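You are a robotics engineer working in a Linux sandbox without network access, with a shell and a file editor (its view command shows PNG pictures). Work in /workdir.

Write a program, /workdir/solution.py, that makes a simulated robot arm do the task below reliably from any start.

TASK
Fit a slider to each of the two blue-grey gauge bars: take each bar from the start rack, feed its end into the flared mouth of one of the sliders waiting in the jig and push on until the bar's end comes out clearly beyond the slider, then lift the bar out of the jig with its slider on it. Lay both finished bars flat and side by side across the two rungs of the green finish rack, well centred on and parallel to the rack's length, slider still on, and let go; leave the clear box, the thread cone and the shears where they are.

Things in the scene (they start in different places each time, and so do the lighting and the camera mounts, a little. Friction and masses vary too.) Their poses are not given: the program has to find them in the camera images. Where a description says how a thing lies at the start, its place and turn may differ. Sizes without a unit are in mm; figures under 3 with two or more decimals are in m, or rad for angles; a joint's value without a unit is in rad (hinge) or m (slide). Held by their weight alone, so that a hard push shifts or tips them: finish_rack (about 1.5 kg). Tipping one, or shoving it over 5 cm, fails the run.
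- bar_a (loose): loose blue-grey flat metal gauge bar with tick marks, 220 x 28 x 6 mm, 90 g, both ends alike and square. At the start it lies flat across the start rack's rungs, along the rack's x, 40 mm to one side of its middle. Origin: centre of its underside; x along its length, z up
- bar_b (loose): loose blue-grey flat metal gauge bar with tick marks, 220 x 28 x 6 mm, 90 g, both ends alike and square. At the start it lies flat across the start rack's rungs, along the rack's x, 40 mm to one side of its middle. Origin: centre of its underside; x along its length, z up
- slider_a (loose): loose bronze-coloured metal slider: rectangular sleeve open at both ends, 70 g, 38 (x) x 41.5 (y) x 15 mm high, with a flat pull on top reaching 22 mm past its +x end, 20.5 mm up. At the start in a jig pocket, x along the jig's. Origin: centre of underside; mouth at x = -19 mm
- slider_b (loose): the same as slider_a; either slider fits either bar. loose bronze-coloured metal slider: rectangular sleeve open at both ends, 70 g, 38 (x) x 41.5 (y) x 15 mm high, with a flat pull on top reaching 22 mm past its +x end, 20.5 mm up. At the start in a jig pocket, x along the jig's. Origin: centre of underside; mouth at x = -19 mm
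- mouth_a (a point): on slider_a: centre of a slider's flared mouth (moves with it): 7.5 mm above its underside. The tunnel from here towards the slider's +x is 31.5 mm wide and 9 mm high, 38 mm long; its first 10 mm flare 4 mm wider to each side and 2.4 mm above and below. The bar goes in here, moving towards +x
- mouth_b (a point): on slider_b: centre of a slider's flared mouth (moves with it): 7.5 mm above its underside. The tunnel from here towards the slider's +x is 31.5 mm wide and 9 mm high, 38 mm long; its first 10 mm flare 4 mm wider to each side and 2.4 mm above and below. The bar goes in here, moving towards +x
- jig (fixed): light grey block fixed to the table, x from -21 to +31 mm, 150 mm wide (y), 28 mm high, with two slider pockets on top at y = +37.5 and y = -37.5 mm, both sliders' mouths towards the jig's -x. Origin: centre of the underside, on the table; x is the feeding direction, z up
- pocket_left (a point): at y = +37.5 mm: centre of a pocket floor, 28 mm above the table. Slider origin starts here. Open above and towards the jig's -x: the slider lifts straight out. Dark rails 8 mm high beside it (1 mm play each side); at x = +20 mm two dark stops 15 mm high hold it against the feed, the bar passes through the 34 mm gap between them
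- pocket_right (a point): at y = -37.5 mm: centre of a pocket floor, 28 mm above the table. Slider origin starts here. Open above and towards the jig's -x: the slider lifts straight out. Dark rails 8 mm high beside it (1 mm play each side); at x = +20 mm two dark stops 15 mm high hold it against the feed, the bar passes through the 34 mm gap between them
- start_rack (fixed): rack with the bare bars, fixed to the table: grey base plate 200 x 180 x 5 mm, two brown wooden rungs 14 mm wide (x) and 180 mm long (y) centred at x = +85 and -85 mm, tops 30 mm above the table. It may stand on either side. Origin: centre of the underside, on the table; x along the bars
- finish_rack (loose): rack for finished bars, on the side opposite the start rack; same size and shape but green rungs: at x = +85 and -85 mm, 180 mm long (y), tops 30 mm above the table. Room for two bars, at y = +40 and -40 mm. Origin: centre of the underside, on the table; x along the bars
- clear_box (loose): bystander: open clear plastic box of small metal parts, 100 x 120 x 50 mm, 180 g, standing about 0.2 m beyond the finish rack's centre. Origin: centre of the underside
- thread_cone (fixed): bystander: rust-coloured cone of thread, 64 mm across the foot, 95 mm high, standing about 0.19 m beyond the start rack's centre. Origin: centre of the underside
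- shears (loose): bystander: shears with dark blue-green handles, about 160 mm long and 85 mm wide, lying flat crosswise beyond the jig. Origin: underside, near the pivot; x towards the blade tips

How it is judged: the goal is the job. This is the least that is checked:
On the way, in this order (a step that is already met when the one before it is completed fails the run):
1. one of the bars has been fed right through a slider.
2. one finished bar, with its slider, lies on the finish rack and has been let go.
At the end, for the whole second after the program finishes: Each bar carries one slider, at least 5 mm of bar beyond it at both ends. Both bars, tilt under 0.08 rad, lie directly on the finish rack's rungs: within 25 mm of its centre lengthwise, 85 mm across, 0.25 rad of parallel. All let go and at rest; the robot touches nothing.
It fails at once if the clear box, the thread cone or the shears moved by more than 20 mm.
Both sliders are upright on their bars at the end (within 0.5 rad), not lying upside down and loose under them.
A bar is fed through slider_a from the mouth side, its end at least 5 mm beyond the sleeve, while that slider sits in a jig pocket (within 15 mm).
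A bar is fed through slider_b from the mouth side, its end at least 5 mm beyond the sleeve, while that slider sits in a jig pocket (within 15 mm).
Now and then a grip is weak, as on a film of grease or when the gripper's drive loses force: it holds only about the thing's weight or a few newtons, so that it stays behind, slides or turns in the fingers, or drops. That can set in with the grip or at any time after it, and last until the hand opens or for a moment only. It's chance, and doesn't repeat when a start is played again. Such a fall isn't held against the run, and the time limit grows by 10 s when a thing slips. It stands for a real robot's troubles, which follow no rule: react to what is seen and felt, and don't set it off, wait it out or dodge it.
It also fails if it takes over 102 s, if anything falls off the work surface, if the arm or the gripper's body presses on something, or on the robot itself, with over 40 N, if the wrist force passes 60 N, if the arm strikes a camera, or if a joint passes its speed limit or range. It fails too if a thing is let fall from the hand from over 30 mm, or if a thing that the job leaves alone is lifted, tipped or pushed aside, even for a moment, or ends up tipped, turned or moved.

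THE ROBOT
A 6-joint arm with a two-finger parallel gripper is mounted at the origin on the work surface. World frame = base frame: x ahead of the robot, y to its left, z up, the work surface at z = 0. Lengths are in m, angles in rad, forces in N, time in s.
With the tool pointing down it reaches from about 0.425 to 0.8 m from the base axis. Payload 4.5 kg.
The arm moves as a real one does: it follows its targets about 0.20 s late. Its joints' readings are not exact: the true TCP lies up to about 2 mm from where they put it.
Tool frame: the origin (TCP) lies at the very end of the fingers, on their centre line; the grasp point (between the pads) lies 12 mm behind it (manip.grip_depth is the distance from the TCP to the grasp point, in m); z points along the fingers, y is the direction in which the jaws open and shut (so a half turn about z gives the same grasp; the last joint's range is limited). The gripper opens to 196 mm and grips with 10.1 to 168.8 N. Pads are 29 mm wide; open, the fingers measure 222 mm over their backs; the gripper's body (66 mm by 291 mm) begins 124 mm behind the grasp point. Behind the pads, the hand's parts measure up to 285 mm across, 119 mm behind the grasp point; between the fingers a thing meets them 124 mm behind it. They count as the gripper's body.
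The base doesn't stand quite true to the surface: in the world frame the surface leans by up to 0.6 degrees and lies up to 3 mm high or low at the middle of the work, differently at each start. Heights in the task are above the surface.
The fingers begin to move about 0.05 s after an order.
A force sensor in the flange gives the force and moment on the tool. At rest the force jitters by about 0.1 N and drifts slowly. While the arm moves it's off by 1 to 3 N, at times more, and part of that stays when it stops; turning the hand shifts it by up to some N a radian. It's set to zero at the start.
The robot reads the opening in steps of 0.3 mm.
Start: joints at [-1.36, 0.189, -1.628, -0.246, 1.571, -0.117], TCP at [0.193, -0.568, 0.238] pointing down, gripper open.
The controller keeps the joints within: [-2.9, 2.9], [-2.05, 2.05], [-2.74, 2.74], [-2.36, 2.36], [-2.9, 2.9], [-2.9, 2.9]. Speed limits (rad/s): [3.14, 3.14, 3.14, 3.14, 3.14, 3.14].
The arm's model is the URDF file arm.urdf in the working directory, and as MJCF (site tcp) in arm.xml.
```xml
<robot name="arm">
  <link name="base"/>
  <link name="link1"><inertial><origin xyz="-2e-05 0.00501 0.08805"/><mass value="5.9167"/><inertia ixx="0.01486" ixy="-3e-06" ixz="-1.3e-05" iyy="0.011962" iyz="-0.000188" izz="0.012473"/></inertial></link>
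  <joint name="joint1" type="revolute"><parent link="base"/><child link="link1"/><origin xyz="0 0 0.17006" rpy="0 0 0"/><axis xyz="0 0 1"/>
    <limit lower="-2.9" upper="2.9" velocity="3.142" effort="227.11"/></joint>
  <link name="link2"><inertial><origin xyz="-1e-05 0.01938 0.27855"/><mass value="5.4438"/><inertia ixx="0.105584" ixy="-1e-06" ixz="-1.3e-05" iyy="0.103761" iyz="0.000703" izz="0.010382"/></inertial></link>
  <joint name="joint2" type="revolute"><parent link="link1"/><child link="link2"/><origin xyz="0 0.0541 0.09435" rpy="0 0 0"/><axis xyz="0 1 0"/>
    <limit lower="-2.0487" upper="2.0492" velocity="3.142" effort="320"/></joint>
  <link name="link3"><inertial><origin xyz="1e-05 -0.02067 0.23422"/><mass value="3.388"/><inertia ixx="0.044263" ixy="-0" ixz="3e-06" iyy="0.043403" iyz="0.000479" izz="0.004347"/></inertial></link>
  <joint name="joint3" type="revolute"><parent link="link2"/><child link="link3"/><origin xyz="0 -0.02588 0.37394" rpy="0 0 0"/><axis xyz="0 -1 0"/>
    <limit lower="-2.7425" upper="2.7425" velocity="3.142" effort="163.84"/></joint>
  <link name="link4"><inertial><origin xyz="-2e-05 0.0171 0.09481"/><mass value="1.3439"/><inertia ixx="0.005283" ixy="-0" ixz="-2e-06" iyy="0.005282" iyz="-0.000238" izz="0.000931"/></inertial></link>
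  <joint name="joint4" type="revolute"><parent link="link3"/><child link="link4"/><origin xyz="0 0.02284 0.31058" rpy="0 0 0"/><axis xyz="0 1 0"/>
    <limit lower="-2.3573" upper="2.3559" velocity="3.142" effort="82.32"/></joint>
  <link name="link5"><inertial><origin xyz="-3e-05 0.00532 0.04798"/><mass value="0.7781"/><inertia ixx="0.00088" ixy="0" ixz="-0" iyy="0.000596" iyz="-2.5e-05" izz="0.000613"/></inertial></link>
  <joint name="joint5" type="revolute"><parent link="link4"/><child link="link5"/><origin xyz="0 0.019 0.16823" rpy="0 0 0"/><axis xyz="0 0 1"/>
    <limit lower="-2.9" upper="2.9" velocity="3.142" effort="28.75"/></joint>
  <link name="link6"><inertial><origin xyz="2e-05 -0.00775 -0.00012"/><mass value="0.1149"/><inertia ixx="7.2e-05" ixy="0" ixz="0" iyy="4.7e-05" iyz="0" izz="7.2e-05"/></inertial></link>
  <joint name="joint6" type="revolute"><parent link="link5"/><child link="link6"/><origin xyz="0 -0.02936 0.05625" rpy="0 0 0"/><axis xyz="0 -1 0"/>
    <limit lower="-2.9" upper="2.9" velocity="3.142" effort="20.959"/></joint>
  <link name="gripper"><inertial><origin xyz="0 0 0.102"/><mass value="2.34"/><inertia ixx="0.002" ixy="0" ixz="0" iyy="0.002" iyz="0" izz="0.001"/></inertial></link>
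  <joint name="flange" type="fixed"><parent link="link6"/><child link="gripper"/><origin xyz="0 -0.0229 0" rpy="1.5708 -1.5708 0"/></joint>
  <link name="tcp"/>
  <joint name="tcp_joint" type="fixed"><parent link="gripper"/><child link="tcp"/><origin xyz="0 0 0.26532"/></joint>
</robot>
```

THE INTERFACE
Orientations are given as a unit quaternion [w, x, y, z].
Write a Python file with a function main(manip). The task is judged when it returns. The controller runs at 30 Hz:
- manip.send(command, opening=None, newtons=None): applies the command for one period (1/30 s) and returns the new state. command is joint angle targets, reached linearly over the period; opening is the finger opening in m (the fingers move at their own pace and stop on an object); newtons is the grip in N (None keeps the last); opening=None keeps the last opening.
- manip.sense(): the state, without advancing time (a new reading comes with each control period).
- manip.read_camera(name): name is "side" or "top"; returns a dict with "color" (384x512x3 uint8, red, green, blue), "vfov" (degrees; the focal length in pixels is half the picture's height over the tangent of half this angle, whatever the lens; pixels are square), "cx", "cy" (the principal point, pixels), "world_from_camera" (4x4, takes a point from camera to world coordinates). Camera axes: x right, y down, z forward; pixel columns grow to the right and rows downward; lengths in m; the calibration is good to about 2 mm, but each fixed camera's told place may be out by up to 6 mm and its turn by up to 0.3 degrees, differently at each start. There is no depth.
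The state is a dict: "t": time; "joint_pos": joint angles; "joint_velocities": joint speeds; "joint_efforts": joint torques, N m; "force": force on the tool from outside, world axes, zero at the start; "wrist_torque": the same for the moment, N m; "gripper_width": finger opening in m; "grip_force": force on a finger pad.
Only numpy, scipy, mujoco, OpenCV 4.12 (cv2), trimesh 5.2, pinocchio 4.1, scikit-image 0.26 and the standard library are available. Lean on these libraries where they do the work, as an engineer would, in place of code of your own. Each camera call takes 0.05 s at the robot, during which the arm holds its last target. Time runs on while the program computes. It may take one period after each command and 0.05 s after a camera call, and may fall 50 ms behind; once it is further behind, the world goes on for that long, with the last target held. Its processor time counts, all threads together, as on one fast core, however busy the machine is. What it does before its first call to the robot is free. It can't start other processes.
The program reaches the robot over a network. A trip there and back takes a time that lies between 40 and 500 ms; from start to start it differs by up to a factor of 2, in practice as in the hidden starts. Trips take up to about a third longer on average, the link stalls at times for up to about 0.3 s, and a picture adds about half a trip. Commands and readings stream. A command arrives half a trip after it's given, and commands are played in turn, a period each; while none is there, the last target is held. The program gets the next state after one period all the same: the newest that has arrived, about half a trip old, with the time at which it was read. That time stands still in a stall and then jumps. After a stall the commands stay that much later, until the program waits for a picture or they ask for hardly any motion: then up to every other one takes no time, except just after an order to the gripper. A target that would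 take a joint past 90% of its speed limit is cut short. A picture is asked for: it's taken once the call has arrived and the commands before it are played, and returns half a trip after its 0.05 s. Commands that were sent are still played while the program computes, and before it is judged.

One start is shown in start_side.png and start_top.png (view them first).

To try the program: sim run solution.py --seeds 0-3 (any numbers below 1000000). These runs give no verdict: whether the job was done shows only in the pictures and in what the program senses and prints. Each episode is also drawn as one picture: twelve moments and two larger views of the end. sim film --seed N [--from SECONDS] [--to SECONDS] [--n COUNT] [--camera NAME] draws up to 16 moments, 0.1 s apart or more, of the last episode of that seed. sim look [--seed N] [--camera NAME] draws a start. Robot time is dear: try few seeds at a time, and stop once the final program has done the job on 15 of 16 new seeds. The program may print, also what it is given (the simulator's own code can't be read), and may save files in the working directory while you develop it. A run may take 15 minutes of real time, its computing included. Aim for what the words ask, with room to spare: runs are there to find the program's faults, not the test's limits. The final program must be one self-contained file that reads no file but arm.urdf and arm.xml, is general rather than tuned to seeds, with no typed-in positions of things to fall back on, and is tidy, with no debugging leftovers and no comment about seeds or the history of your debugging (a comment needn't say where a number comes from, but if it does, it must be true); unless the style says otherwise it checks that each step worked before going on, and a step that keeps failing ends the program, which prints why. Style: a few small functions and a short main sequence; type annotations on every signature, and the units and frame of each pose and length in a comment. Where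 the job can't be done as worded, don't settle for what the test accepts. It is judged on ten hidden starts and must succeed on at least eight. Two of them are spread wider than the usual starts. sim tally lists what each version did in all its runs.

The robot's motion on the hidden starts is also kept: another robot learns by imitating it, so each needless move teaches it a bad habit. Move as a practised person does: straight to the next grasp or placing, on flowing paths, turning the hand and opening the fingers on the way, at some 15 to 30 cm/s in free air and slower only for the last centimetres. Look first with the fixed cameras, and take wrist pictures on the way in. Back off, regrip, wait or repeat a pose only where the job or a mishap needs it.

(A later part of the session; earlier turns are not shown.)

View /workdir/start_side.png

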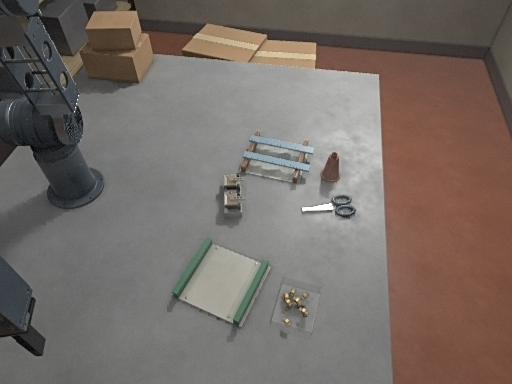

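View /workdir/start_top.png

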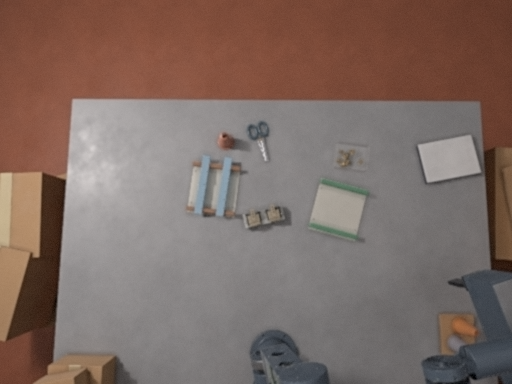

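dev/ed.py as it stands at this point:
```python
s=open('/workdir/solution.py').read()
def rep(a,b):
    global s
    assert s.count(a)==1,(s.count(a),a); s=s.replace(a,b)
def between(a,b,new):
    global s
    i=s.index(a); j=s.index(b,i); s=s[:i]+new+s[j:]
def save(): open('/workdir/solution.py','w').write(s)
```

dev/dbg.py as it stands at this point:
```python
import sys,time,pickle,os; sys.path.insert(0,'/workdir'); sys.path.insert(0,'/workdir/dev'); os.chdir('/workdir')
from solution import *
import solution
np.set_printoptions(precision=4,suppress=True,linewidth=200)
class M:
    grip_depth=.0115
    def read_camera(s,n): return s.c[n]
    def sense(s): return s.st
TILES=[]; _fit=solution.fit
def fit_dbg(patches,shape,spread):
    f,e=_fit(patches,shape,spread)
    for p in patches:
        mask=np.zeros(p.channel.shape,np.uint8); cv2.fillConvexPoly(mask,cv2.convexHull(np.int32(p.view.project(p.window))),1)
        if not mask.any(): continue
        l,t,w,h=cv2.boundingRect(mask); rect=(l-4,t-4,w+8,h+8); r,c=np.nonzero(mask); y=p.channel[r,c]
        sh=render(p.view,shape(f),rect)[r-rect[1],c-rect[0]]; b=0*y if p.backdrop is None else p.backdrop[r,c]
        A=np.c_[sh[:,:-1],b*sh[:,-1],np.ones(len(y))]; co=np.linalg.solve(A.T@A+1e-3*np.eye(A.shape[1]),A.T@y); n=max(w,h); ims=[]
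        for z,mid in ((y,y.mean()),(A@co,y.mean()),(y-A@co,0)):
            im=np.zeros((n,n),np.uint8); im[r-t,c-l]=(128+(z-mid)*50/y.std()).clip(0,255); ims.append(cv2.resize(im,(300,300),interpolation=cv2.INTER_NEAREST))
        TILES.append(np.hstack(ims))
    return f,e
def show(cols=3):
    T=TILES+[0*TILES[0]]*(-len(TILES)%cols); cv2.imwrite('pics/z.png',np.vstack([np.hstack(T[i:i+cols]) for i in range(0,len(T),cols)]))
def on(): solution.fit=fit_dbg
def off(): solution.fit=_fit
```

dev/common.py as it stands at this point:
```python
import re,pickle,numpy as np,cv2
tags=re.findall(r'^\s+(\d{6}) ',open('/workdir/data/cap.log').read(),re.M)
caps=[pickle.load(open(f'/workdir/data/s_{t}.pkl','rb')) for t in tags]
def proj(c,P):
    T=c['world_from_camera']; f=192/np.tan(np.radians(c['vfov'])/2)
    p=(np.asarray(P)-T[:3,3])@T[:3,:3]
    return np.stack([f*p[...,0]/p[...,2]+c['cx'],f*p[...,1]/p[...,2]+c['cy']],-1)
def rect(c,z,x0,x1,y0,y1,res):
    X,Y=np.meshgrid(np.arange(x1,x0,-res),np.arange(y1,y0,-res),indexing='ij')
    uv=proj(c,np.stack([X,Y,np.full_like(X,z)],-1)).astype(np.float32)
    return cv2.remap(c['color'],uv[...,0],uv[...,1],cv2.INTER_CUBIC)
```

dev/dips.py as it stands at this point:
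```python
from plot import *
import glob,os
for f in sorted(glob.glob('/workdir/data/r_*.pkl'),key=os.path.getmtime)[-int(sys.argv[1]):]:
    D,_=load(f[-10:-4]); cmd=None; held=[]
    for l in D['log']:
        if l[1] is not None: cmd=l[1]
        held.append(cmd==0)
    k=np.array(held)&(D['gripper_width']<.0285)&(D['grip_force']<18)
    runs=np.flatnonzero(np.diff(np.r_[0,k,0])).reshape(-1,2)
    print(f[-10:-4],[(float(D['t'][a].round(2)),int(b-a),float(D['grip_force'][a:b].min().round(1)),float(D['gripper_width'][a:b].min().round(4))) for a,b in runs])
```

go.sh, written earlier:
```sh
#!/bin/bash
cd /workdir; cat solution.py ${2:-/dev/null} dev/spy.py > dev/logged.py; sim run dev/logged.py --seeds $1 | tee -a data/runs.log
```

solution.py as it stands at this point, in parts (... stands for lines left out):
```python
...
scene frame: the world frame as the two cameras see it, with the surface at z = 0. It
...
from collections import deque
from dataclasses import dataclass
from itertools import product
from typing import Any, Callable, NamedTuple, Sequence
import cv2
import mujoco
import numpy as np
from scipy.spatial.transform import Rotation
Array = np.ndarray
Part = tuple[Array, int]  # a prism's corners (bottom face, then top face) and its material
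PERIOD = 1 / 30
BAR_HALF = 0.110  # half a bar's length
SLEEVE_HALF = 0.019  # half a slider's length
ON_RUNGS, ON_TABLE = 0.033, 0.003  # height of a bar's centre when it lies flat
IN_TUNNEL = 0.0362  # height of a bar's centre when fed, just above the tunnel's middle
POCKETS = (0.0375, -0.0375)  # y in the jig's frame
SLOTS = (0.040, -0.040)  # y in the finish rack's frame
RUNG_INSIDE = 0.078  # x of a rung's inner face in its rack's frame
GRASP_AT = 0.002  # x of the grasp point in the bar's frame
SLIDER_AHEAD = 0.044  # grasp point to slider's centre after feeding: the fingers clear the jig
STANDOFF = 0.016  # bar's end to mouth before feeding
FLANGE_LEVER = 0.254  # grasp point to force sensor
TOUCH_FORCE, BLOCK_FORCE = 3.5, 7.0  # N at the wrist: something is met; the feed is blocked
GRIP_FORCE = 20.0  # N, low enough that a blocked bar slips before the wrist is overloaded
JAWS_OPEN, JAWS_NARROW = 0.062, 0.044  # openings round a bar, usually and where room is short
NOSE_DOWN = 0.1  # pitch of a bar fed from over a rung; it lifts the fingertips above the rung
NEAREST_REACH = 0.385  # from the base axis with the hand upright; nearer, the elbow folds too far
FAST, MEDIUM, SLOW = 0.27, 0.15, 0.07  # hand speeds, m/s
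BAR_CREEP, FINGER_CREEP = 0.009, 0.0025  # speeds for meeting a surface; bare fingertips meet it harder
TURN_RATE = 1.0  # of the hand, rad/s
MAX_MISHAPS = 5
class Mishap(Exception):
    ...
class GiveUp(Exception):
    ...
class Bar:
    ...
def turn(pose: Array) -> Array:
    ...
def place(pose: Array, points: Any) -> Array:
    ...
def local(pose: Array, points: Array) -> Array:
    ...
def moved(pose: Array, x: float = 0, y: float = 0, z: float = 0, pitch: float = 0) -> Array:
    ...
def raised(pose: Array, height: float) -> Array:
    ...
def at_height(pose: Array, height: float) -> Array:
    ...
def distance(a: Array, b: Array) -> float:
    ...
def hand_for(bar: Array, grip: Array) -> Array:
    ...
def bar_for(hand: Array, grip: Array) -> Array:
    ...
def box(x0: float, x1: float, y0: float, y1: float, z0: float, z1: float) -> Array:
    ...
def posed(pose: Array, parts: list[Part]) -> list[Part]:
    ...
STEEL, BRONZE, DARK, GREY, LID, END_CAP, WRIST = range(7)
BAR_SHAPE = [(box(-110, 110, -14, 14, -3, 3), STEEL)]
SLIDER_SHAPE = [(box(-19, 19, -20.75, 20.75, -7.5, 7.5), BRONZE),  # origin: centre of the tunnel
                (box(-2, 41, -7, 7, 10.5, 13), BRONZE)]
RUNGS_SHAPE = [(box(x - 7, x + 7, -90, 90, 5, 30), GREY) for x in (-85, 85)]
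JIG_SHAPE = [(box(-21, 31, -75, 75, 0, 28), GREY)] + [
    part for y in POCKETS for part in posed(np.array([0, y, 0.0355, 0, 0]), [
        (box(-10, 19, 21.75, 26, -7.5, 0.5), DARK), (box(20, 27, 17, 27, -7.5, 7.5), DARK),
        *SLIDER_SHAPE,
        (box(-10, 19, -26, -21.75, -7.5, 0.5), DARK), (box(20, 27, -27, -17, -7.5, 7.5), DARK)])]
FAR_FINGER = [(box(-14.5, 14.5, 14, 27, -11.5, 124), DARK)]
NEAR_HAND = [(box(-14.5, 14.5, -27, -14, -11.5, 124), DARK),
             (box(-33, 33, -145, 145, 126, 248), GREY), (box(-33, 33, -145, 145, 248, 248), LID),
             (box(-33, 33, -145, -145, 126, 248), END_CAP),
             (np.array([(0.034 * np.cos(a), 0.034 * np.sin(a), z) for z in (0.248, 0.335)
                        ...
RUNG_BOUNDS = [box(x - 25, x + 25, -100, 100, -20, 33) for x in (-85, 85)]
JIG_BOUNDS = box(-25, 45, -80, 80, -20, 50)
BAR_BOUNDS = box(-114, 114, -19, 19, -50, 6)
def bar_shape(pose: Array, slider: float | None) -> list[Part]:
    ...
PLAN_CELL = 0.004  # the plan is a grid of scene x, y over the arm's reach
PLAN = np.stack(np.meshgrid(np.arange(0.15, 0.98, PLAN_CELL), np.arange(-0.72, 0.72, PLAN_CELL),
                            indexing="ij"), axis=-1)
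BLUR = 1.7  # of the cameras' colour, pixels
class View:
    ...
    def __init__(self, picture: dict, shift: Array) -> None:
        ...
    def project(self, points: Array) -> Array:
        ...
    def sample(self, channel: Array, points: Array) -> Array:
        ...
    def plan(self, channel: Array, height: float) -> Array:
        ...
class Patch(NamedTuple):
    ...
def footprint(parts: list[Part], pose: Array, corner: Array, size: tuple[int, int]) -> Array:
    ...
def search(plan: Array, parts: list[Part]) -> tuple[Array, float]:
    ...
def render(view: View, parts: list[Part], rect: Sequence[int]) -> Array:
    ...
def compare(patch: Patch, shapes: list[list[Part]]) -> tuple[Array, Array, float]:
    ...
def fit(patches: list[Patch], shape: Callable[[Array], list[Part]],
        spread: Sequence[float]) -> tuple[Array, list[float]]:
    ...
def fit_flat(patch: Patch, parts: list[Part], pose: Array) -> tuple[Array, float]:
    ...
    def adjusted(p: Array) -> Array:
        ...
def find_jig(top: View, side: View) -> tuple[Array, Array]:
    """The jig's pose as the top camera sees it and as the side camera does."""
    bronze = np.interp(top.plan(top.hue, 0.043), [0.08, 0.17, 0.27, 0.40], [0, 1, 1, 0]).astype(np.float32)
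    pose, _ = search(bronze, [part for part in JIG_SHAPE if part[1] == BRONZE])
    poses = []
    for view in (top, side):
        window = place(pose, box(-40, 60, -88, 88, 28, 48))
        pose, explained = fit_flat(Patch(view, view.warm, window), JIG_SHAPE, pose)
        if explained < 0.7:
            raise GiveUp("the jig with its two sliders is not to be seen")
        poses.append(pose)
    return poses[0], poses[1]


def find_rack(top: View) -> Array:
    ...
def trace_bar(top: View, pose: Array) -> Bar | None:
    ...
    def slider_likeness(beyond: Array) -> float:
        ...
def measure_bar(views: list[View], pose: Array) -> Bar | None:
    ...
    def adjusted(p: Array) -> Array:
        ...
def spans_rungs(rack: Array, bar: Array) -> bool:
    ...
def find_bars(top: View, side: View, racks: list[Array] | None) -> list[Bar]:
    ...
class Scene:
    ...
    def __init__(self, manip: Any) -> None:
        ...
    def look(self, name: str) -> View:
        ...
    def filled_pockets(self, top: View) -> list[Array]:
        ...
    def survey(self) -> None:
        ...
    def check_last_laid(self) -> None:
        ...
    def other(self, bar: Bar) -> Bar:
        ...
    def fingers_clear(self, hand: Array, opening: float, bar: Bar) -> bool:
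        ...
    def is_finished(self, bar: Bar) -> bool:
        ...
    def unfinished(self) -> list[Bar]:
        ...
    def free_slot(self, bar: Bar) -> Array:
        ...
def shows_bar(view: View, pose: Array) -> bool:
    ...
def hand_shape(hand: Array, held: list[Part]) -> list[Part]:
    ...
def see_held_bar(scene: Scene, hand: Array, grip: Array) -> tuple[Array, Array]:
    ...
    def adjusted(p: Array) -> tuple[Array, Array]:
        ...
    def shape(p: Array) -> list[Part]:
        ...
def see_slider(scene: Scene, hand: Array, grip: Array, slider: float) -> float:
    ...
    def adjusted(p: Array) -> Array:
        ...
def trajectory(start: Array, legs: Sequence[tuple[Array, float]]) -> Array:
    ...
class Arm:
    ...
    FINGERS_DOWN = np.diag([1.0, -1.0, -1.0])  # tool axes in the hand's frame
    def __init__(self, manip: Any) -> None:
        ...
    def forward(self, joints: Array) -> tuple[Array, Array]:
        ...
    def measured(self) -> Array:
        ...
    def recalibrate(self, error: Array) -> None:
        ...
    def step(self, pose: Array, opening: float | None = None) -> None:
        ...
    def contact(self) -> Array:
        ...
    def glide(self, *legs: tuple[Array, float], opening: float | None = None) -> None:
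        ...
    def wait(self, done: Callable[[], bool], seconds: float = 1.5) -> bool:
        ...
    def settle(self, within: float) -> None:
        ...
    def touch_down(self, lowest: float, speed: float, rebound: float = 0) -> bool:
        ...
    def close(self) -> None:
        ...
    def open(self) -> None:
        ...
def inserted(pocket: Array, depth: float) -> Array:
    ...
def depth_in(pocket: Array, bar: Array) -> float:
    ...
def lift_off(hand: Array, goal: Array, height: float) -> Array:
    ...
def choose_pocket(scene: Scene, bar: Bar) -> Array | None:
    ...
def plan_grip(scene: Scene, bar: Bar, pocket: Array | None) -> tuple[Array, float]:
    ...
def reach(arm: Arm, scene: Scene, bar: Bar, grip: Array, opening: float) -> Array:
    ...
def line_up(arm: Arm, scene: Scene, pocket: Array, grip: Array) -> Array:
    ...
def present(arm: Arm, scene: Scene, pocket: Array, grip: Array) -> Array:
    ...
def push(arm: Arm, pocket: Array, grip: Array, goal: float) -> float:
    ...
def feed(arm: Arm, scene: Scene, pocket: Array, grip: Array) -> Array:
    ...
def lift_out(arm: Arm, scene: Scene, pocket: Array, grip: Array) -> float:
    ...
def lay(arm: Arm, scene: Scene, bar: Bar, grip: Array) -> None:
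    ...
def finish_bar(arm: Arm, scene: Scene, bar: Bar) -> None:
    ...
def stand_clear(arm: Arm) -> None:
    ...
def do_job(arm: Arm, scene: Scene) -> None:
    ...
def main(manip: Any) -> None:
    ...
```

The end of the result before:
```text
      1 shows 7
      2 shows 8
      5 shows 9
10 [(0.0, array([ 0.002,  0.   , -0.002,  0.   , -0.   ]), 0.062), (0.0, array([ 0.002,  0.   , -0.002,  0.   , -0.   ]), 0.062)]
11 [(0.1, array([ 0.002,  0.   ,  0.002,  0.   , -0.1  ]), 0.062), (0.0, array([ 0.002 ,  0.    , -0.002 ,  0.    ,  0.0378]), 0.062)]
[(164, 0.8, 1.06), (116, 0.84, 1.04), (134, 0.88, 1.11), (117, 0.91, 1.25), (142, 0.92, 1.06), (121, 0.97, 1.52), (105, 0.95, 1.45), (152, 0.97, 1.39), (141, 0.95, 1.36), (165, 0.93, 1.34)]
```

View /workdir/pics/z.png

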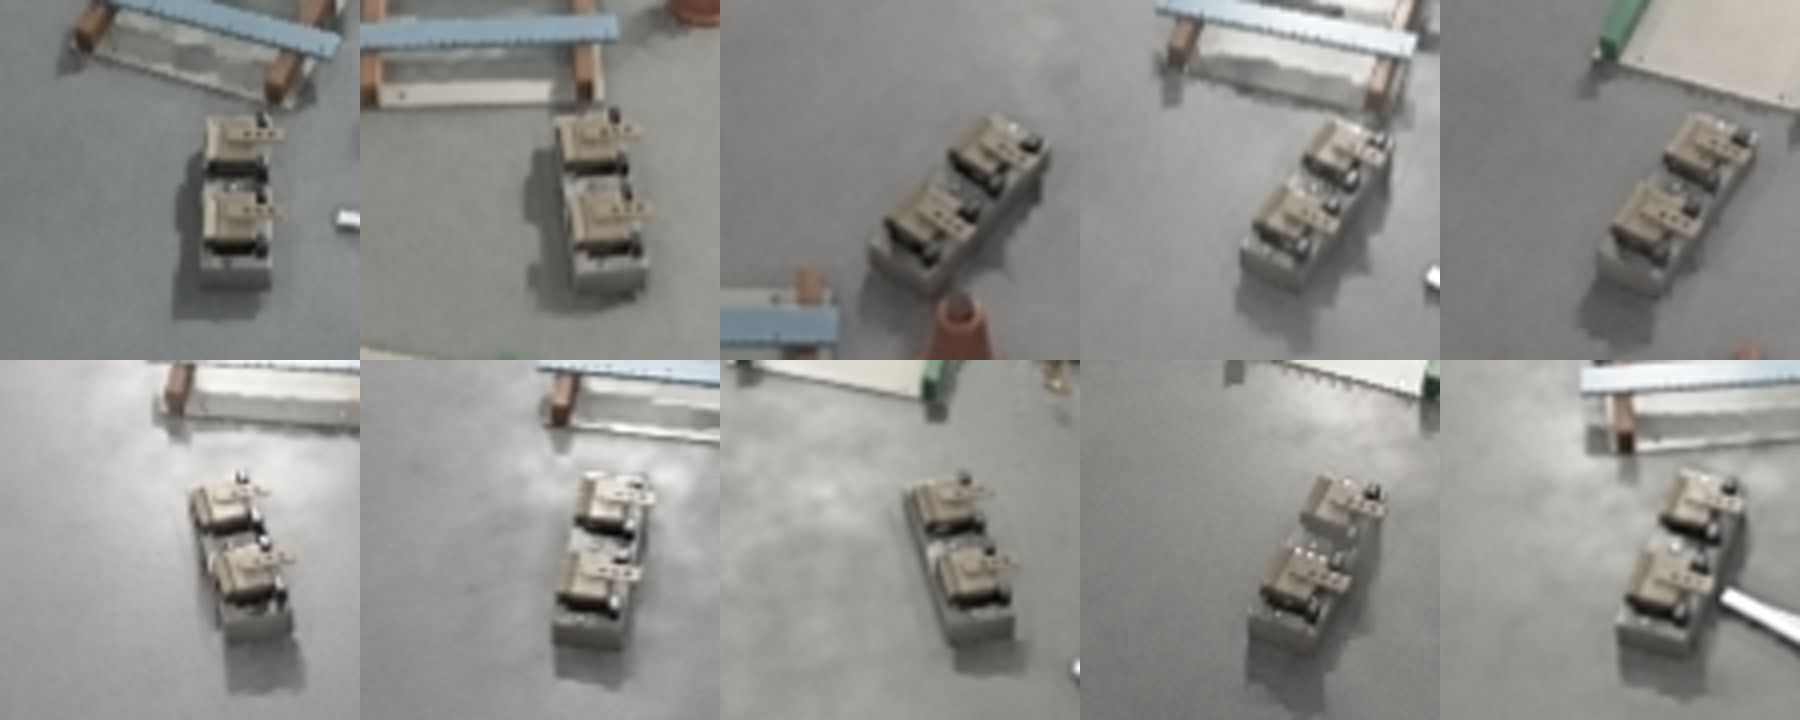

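```bash
cd /workdir/dev; python - <<'E'
from ed import *
rep('''        window = place(pose, box(-40, 60, -88, 88, 28, 48))
        pose, explained = fit_flat(Patch(view, view.warm, window), JIG_SHAPE, pose)
        if explained < 0.7:
''','''        for window in (box(-40, 60, -85, 85, 32, 48), box(-32, 52, -70, 70, 35, 45)):  # wide, then free of clutter
            pose, explained = fit_flat(Patch(view, view.warm, place(pose, window)), JIG_SHAPE, pose)
        print("jig", pose, explained)  #DEV
        if explained < 0.6:
''')
save()
E
cd ..; python - <<'E' | grep -v "^jig"
import sys; sys.path.insert(0,'dev')
from dbg import *
from common import caps
for c in caps:
    a,b=find_jig(View(c['top'],np.zeros(3)),View(c['side'],np.zeros(3))); print(a[[0,1,3]],(b-a)[[0,1,3]]*1e3)
E
dev/go.sh 105,121,134,164 | cut -c1-200; cd dev; python dips.py 4
```

```text
[0.5513 0.1006 0.5283] [-8.7661  0.1275  8.3276]
[ 0.6473 -0.058   0.0802] [  6.8764 -14.2991 -18.506 ]
[ 0.5408 -0.1051 -0.0533] [-0.2097  0.6598  6.2042]
[0.5017 0.0722 0.0469] [ 4.2582 -1.9668 -4.8768]
[ 0.6748 -0.0836  0.1319] [ 2.1699  0.9737 -1.423 ]
[ 0.586  -0.121   0.1632] [ 1.3127 -0.9715  1.9644]
[ 0.534   0.0316 -0.1108] [  2.9272   8.0186 -13.4933]
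[ 0.6272 -0.0163  0.2144] [-3.6387  4.6239  3.6933]
[ 0.6069 -0.0733 -0.2484] [-1.6968 -4.208  -0.542 ]
[ 0.5484  0.0234 -0.0787] [-9.7127 -0.3707 -3.0696]
[ 0.6201  0.0786 -0.2446] [-3.0733 11.2799 10.3232]
[ 0.5036 -0.094   0.3259] [ 8.3323  0.8912 -7.9649]
seed 105: ran (35.33 s, 0.51 s of it while the program computed)
  peaks (forces smoothed over 0.04 s; joint_speed as a share of its limit): {'wrist_N': 12.3, 'joint_speed': 0.24}
  printed:
    jig [ 0.5601  0.0564  0.     -0.0001  0.    ] 0.9906918306062189
    jig [0.549  0.0447 0.     0.019  0.    ] 0.9563402895538244
    pocket [0.5549 0.0131 0.0362 0.0094 0.    ]
    held [ 0.3837  4.061   0.4556  6.1732 -1.1274 -0.653 ] [0.956 0.898 0.719 0.982]
    shows 24 give [0. 0. 0.]
    loaded [0.817  3.6997] [0.936]
    shows 17 touch 1.3909799354856096
    pocket [0.5542 0.0881 0.0362 0.0094 0.    ]
    laid (array([ 0.0007, -0.0395,  0.033 ]), np.float64(0.05099999999999999))
    held [-0.4538  0.3303  0.5095  0.3526  1.144   1.0498] [0.958 0.885 0.321 0.986]
    shows 24 give [0. 0. 0.]
    loaded [-1.6126  2.6063] [0.878]
    shows 11 touch 1.1559537256185943
    survey [(array([ 0.5183, -0.2056,  0.033 ,  0.0153,  0.    ]), array([0.0011, 0.0392, 0.033 ]), np.float64(0.047000000000000014)), (array([ 0.5187, -0.2844,  0.033 ,  0.029 ,  0.    ]), array([-0.
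    Both bars lie on the finish rack with their sliders on.
    log 416167
seed 121: ran (45.73 s, 0.53 s of it while the program computed)
  peaks (forces smoothed over 0.04 s; joint_speed as a share of its limit): {'wrist_N': 13.4, 'joint_speed': 0.25}
  printed:
    jig [0.4839 0.1281 0.     0.441  0.    ] 0.9888141520938714
    jig [0.4889 0.1337 0.     0.4481 0.    ] 0.9672764916233938
    pocket [0.5025 0.097  0.0362 0.4445 0.    ]
    7.4 s: the bar has slipped out of the fingers
    survey [(array([0.4784, 0.4317, 0.033 , 0.057 , 0.    ]), array([-0.0496,  0.7625,  0.033 ]), None), (array([0.4773, 0.3477, 0.033 , 0.0451, 0.    ]), array([-0.0446,  0.6787,  0.033 ]), None)] 2
    pocket [0.5025 0.097  0.0362 0.4445 0.    ]
    held [ 0.2666 -0.9401  0.3225 -2.7731  1.4937 -0.2594] [0.993 0.916 0.99  0.992]
    shows 46 give [0. 0. 0.]
    loaded [-0.9172  0.0973] [0.946]
    shows 31 touch -1.777882554565291
    pocket [0.4702 0.1647 0.0362 0.4445 0.    ]
    laid (array([-0.0008, -0.0406,  0.033 ]), np.float64(0.04400000000000001))
    held [-0.8551  0.0556  0.4241 -0.0907 -0.079  -0.2108] [0.969 0.766 0.991 0.977]
    shows 45 give [0. 0. 0.]
    loaded [-0.3544  0.3787] [0.93]
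    shows 29 touch -1.9493214803458676
    survey [(array([ 0.4763, -0.2928,  0.033 , -0.0552,  0.    ]), array([0.0007, 0.0398, 0.033 ]), np.float64(0.04500000000000001)), (array([ 0.4689, -0.3725,  0.033 , -0.0805,  0.    ]), array([-0.0
    Both bars lie on the finish rack with their sliders on.
    log 417242
seed 134: ran (32.02 s, 0.72 s of it while the program computed)
  peaks (forces smoothed over 0.04 s; joint_speed as a share of its limit): {'wrist_N': 20.54, 'joint_speed': 0.39}
  printed:
    jig [ 0.6025 -0.0093  0.     -0.4941  0.    ] 0.9754030783757269
    jig [ 0.6099 -0.0079  0.     -0.4949  0.    ] 0.9713338247843931
    pocket [ 0.624   0.0244  0.0362 -0.4945  0.    ]
    held [ 1.3196 -3.5276  1.1355  2.1245  8.9544  1.7759] [0.975 0.827 0.919 0.961]
    shows 24 give [0. 0. 0.]
    loaded [0.4522 2.2744] [0.938]
    shows 10 touch 4.719153422627225
    pocket [ 0.5884 -0.0416  0.0362 -0.4945  0.    ]
    laid (array([0.0006, 0.0387, 0.033 ]), np.float64(0.049000000000000016))
    held [-0.635  -0.3093  1.1114 -0.0439  9.1872  0.8201] [0.977 0.784 0.876 0.986]
    shows 26 give [0. 0. 0.]
    loaded [1.1607 1.5083] [0.945]
    shows 11 touch 10.095529892360025
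    survey [(array([0.5043, 0.3662, 0.033 , 0.0957, 0.    ]), array([ 0.0027, -0.0404,  0.033 ]), np.float64(0.048000000000000015)), (array([0.4944, 0.4444, 0.033 , 0.0922, 0.    ]), array([0.0007, 0.
    Both bars lie on the finish rack with their sliders on.
    log 435256
seed 164: ran (42.75 s, 0.42 s of it while the program computed)
  peaks (forces smoothed over 0.04 s; joint_speed as a share of its limit): {'wrist_N': 12.47, 'joint_speed': 0.27}
  printed:
    jig [0.5452 0.0682 0.     0.176  0.    ] 0.9929575953582725
    jig [0.5512 0.0774 0.     0.1585 0.    ] 0.973461570483755
    pocket [0.5544 0.0358 0.0362 0.1672 0.    ]
    held [0.8619 0.1305 0.5165 0.3495 2.6525 1.0341] [0.994 0.873 0.916 0.991]
    shows 33 give [0. 0. 0.]
    loaded [2.1509 0.2073] [0.952]
    shows 28 touch 1.184147482414421
    pocket [0.542  0.1097 0.0362 0.1672 0.    ]
    laid (array([ 0.0019, -0.0382,  0.033 ]), np.float64(0.047000000000000014))
    21.8 s: the bar has slipped out of the fingers
    survey [(array([ 0.5119,  0.3265,  0.033 , -0.2   ,  0.    ]), array([-0.2405,  0.5669,  0.033 ]), None), (array([ 0.5786, -0.3219,  0.033 , -0.272 ,  0.    ]), array([ 0.0022, -0.0382,  0.033 ]),
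    pocket [0.542  0.1097 0.0362 0.1672 0.    ]
    held [ 1.7425 -0.2579  0.9152 -1.1989  2.4176  0.8299] [0.995 0.86  0.965 0.99 ]
    shows 34 give [0. 0. 0.]
    loaded [ 2.216  -0.4731] [0.88]
    shows 29 touch 1.5105120829895409
    survey [(array([ 0.5999, -0.2446,  0.033 , -0.2706,  0.    ]), array([0.0015, 0.042 , 0.033 ]), np.float64(0.047000000000000014)), (array([ 0.5787, -0.3217,  0.033 , -0.2696,  0.    ]), array([ 0.
    Both bars lie on the finish rack with their sliders on.
    log 444855
seed 105 drawn, picture: /workdir/pics/film_39_105.png
seed 121 drawn, picture: /workdir/pics/film_39_121.png
seed 134 drawn, picture: /workdir/pics/film_39_134.png
seed 164 drawn, picture: /workdir/pics/film_39_164.png
4 run
435256 []
416167 []
444855 [(21.25, 18, 0.0, 0.0118)]
417242 [(6.8, 18, 0.0, 0.0142)]
```

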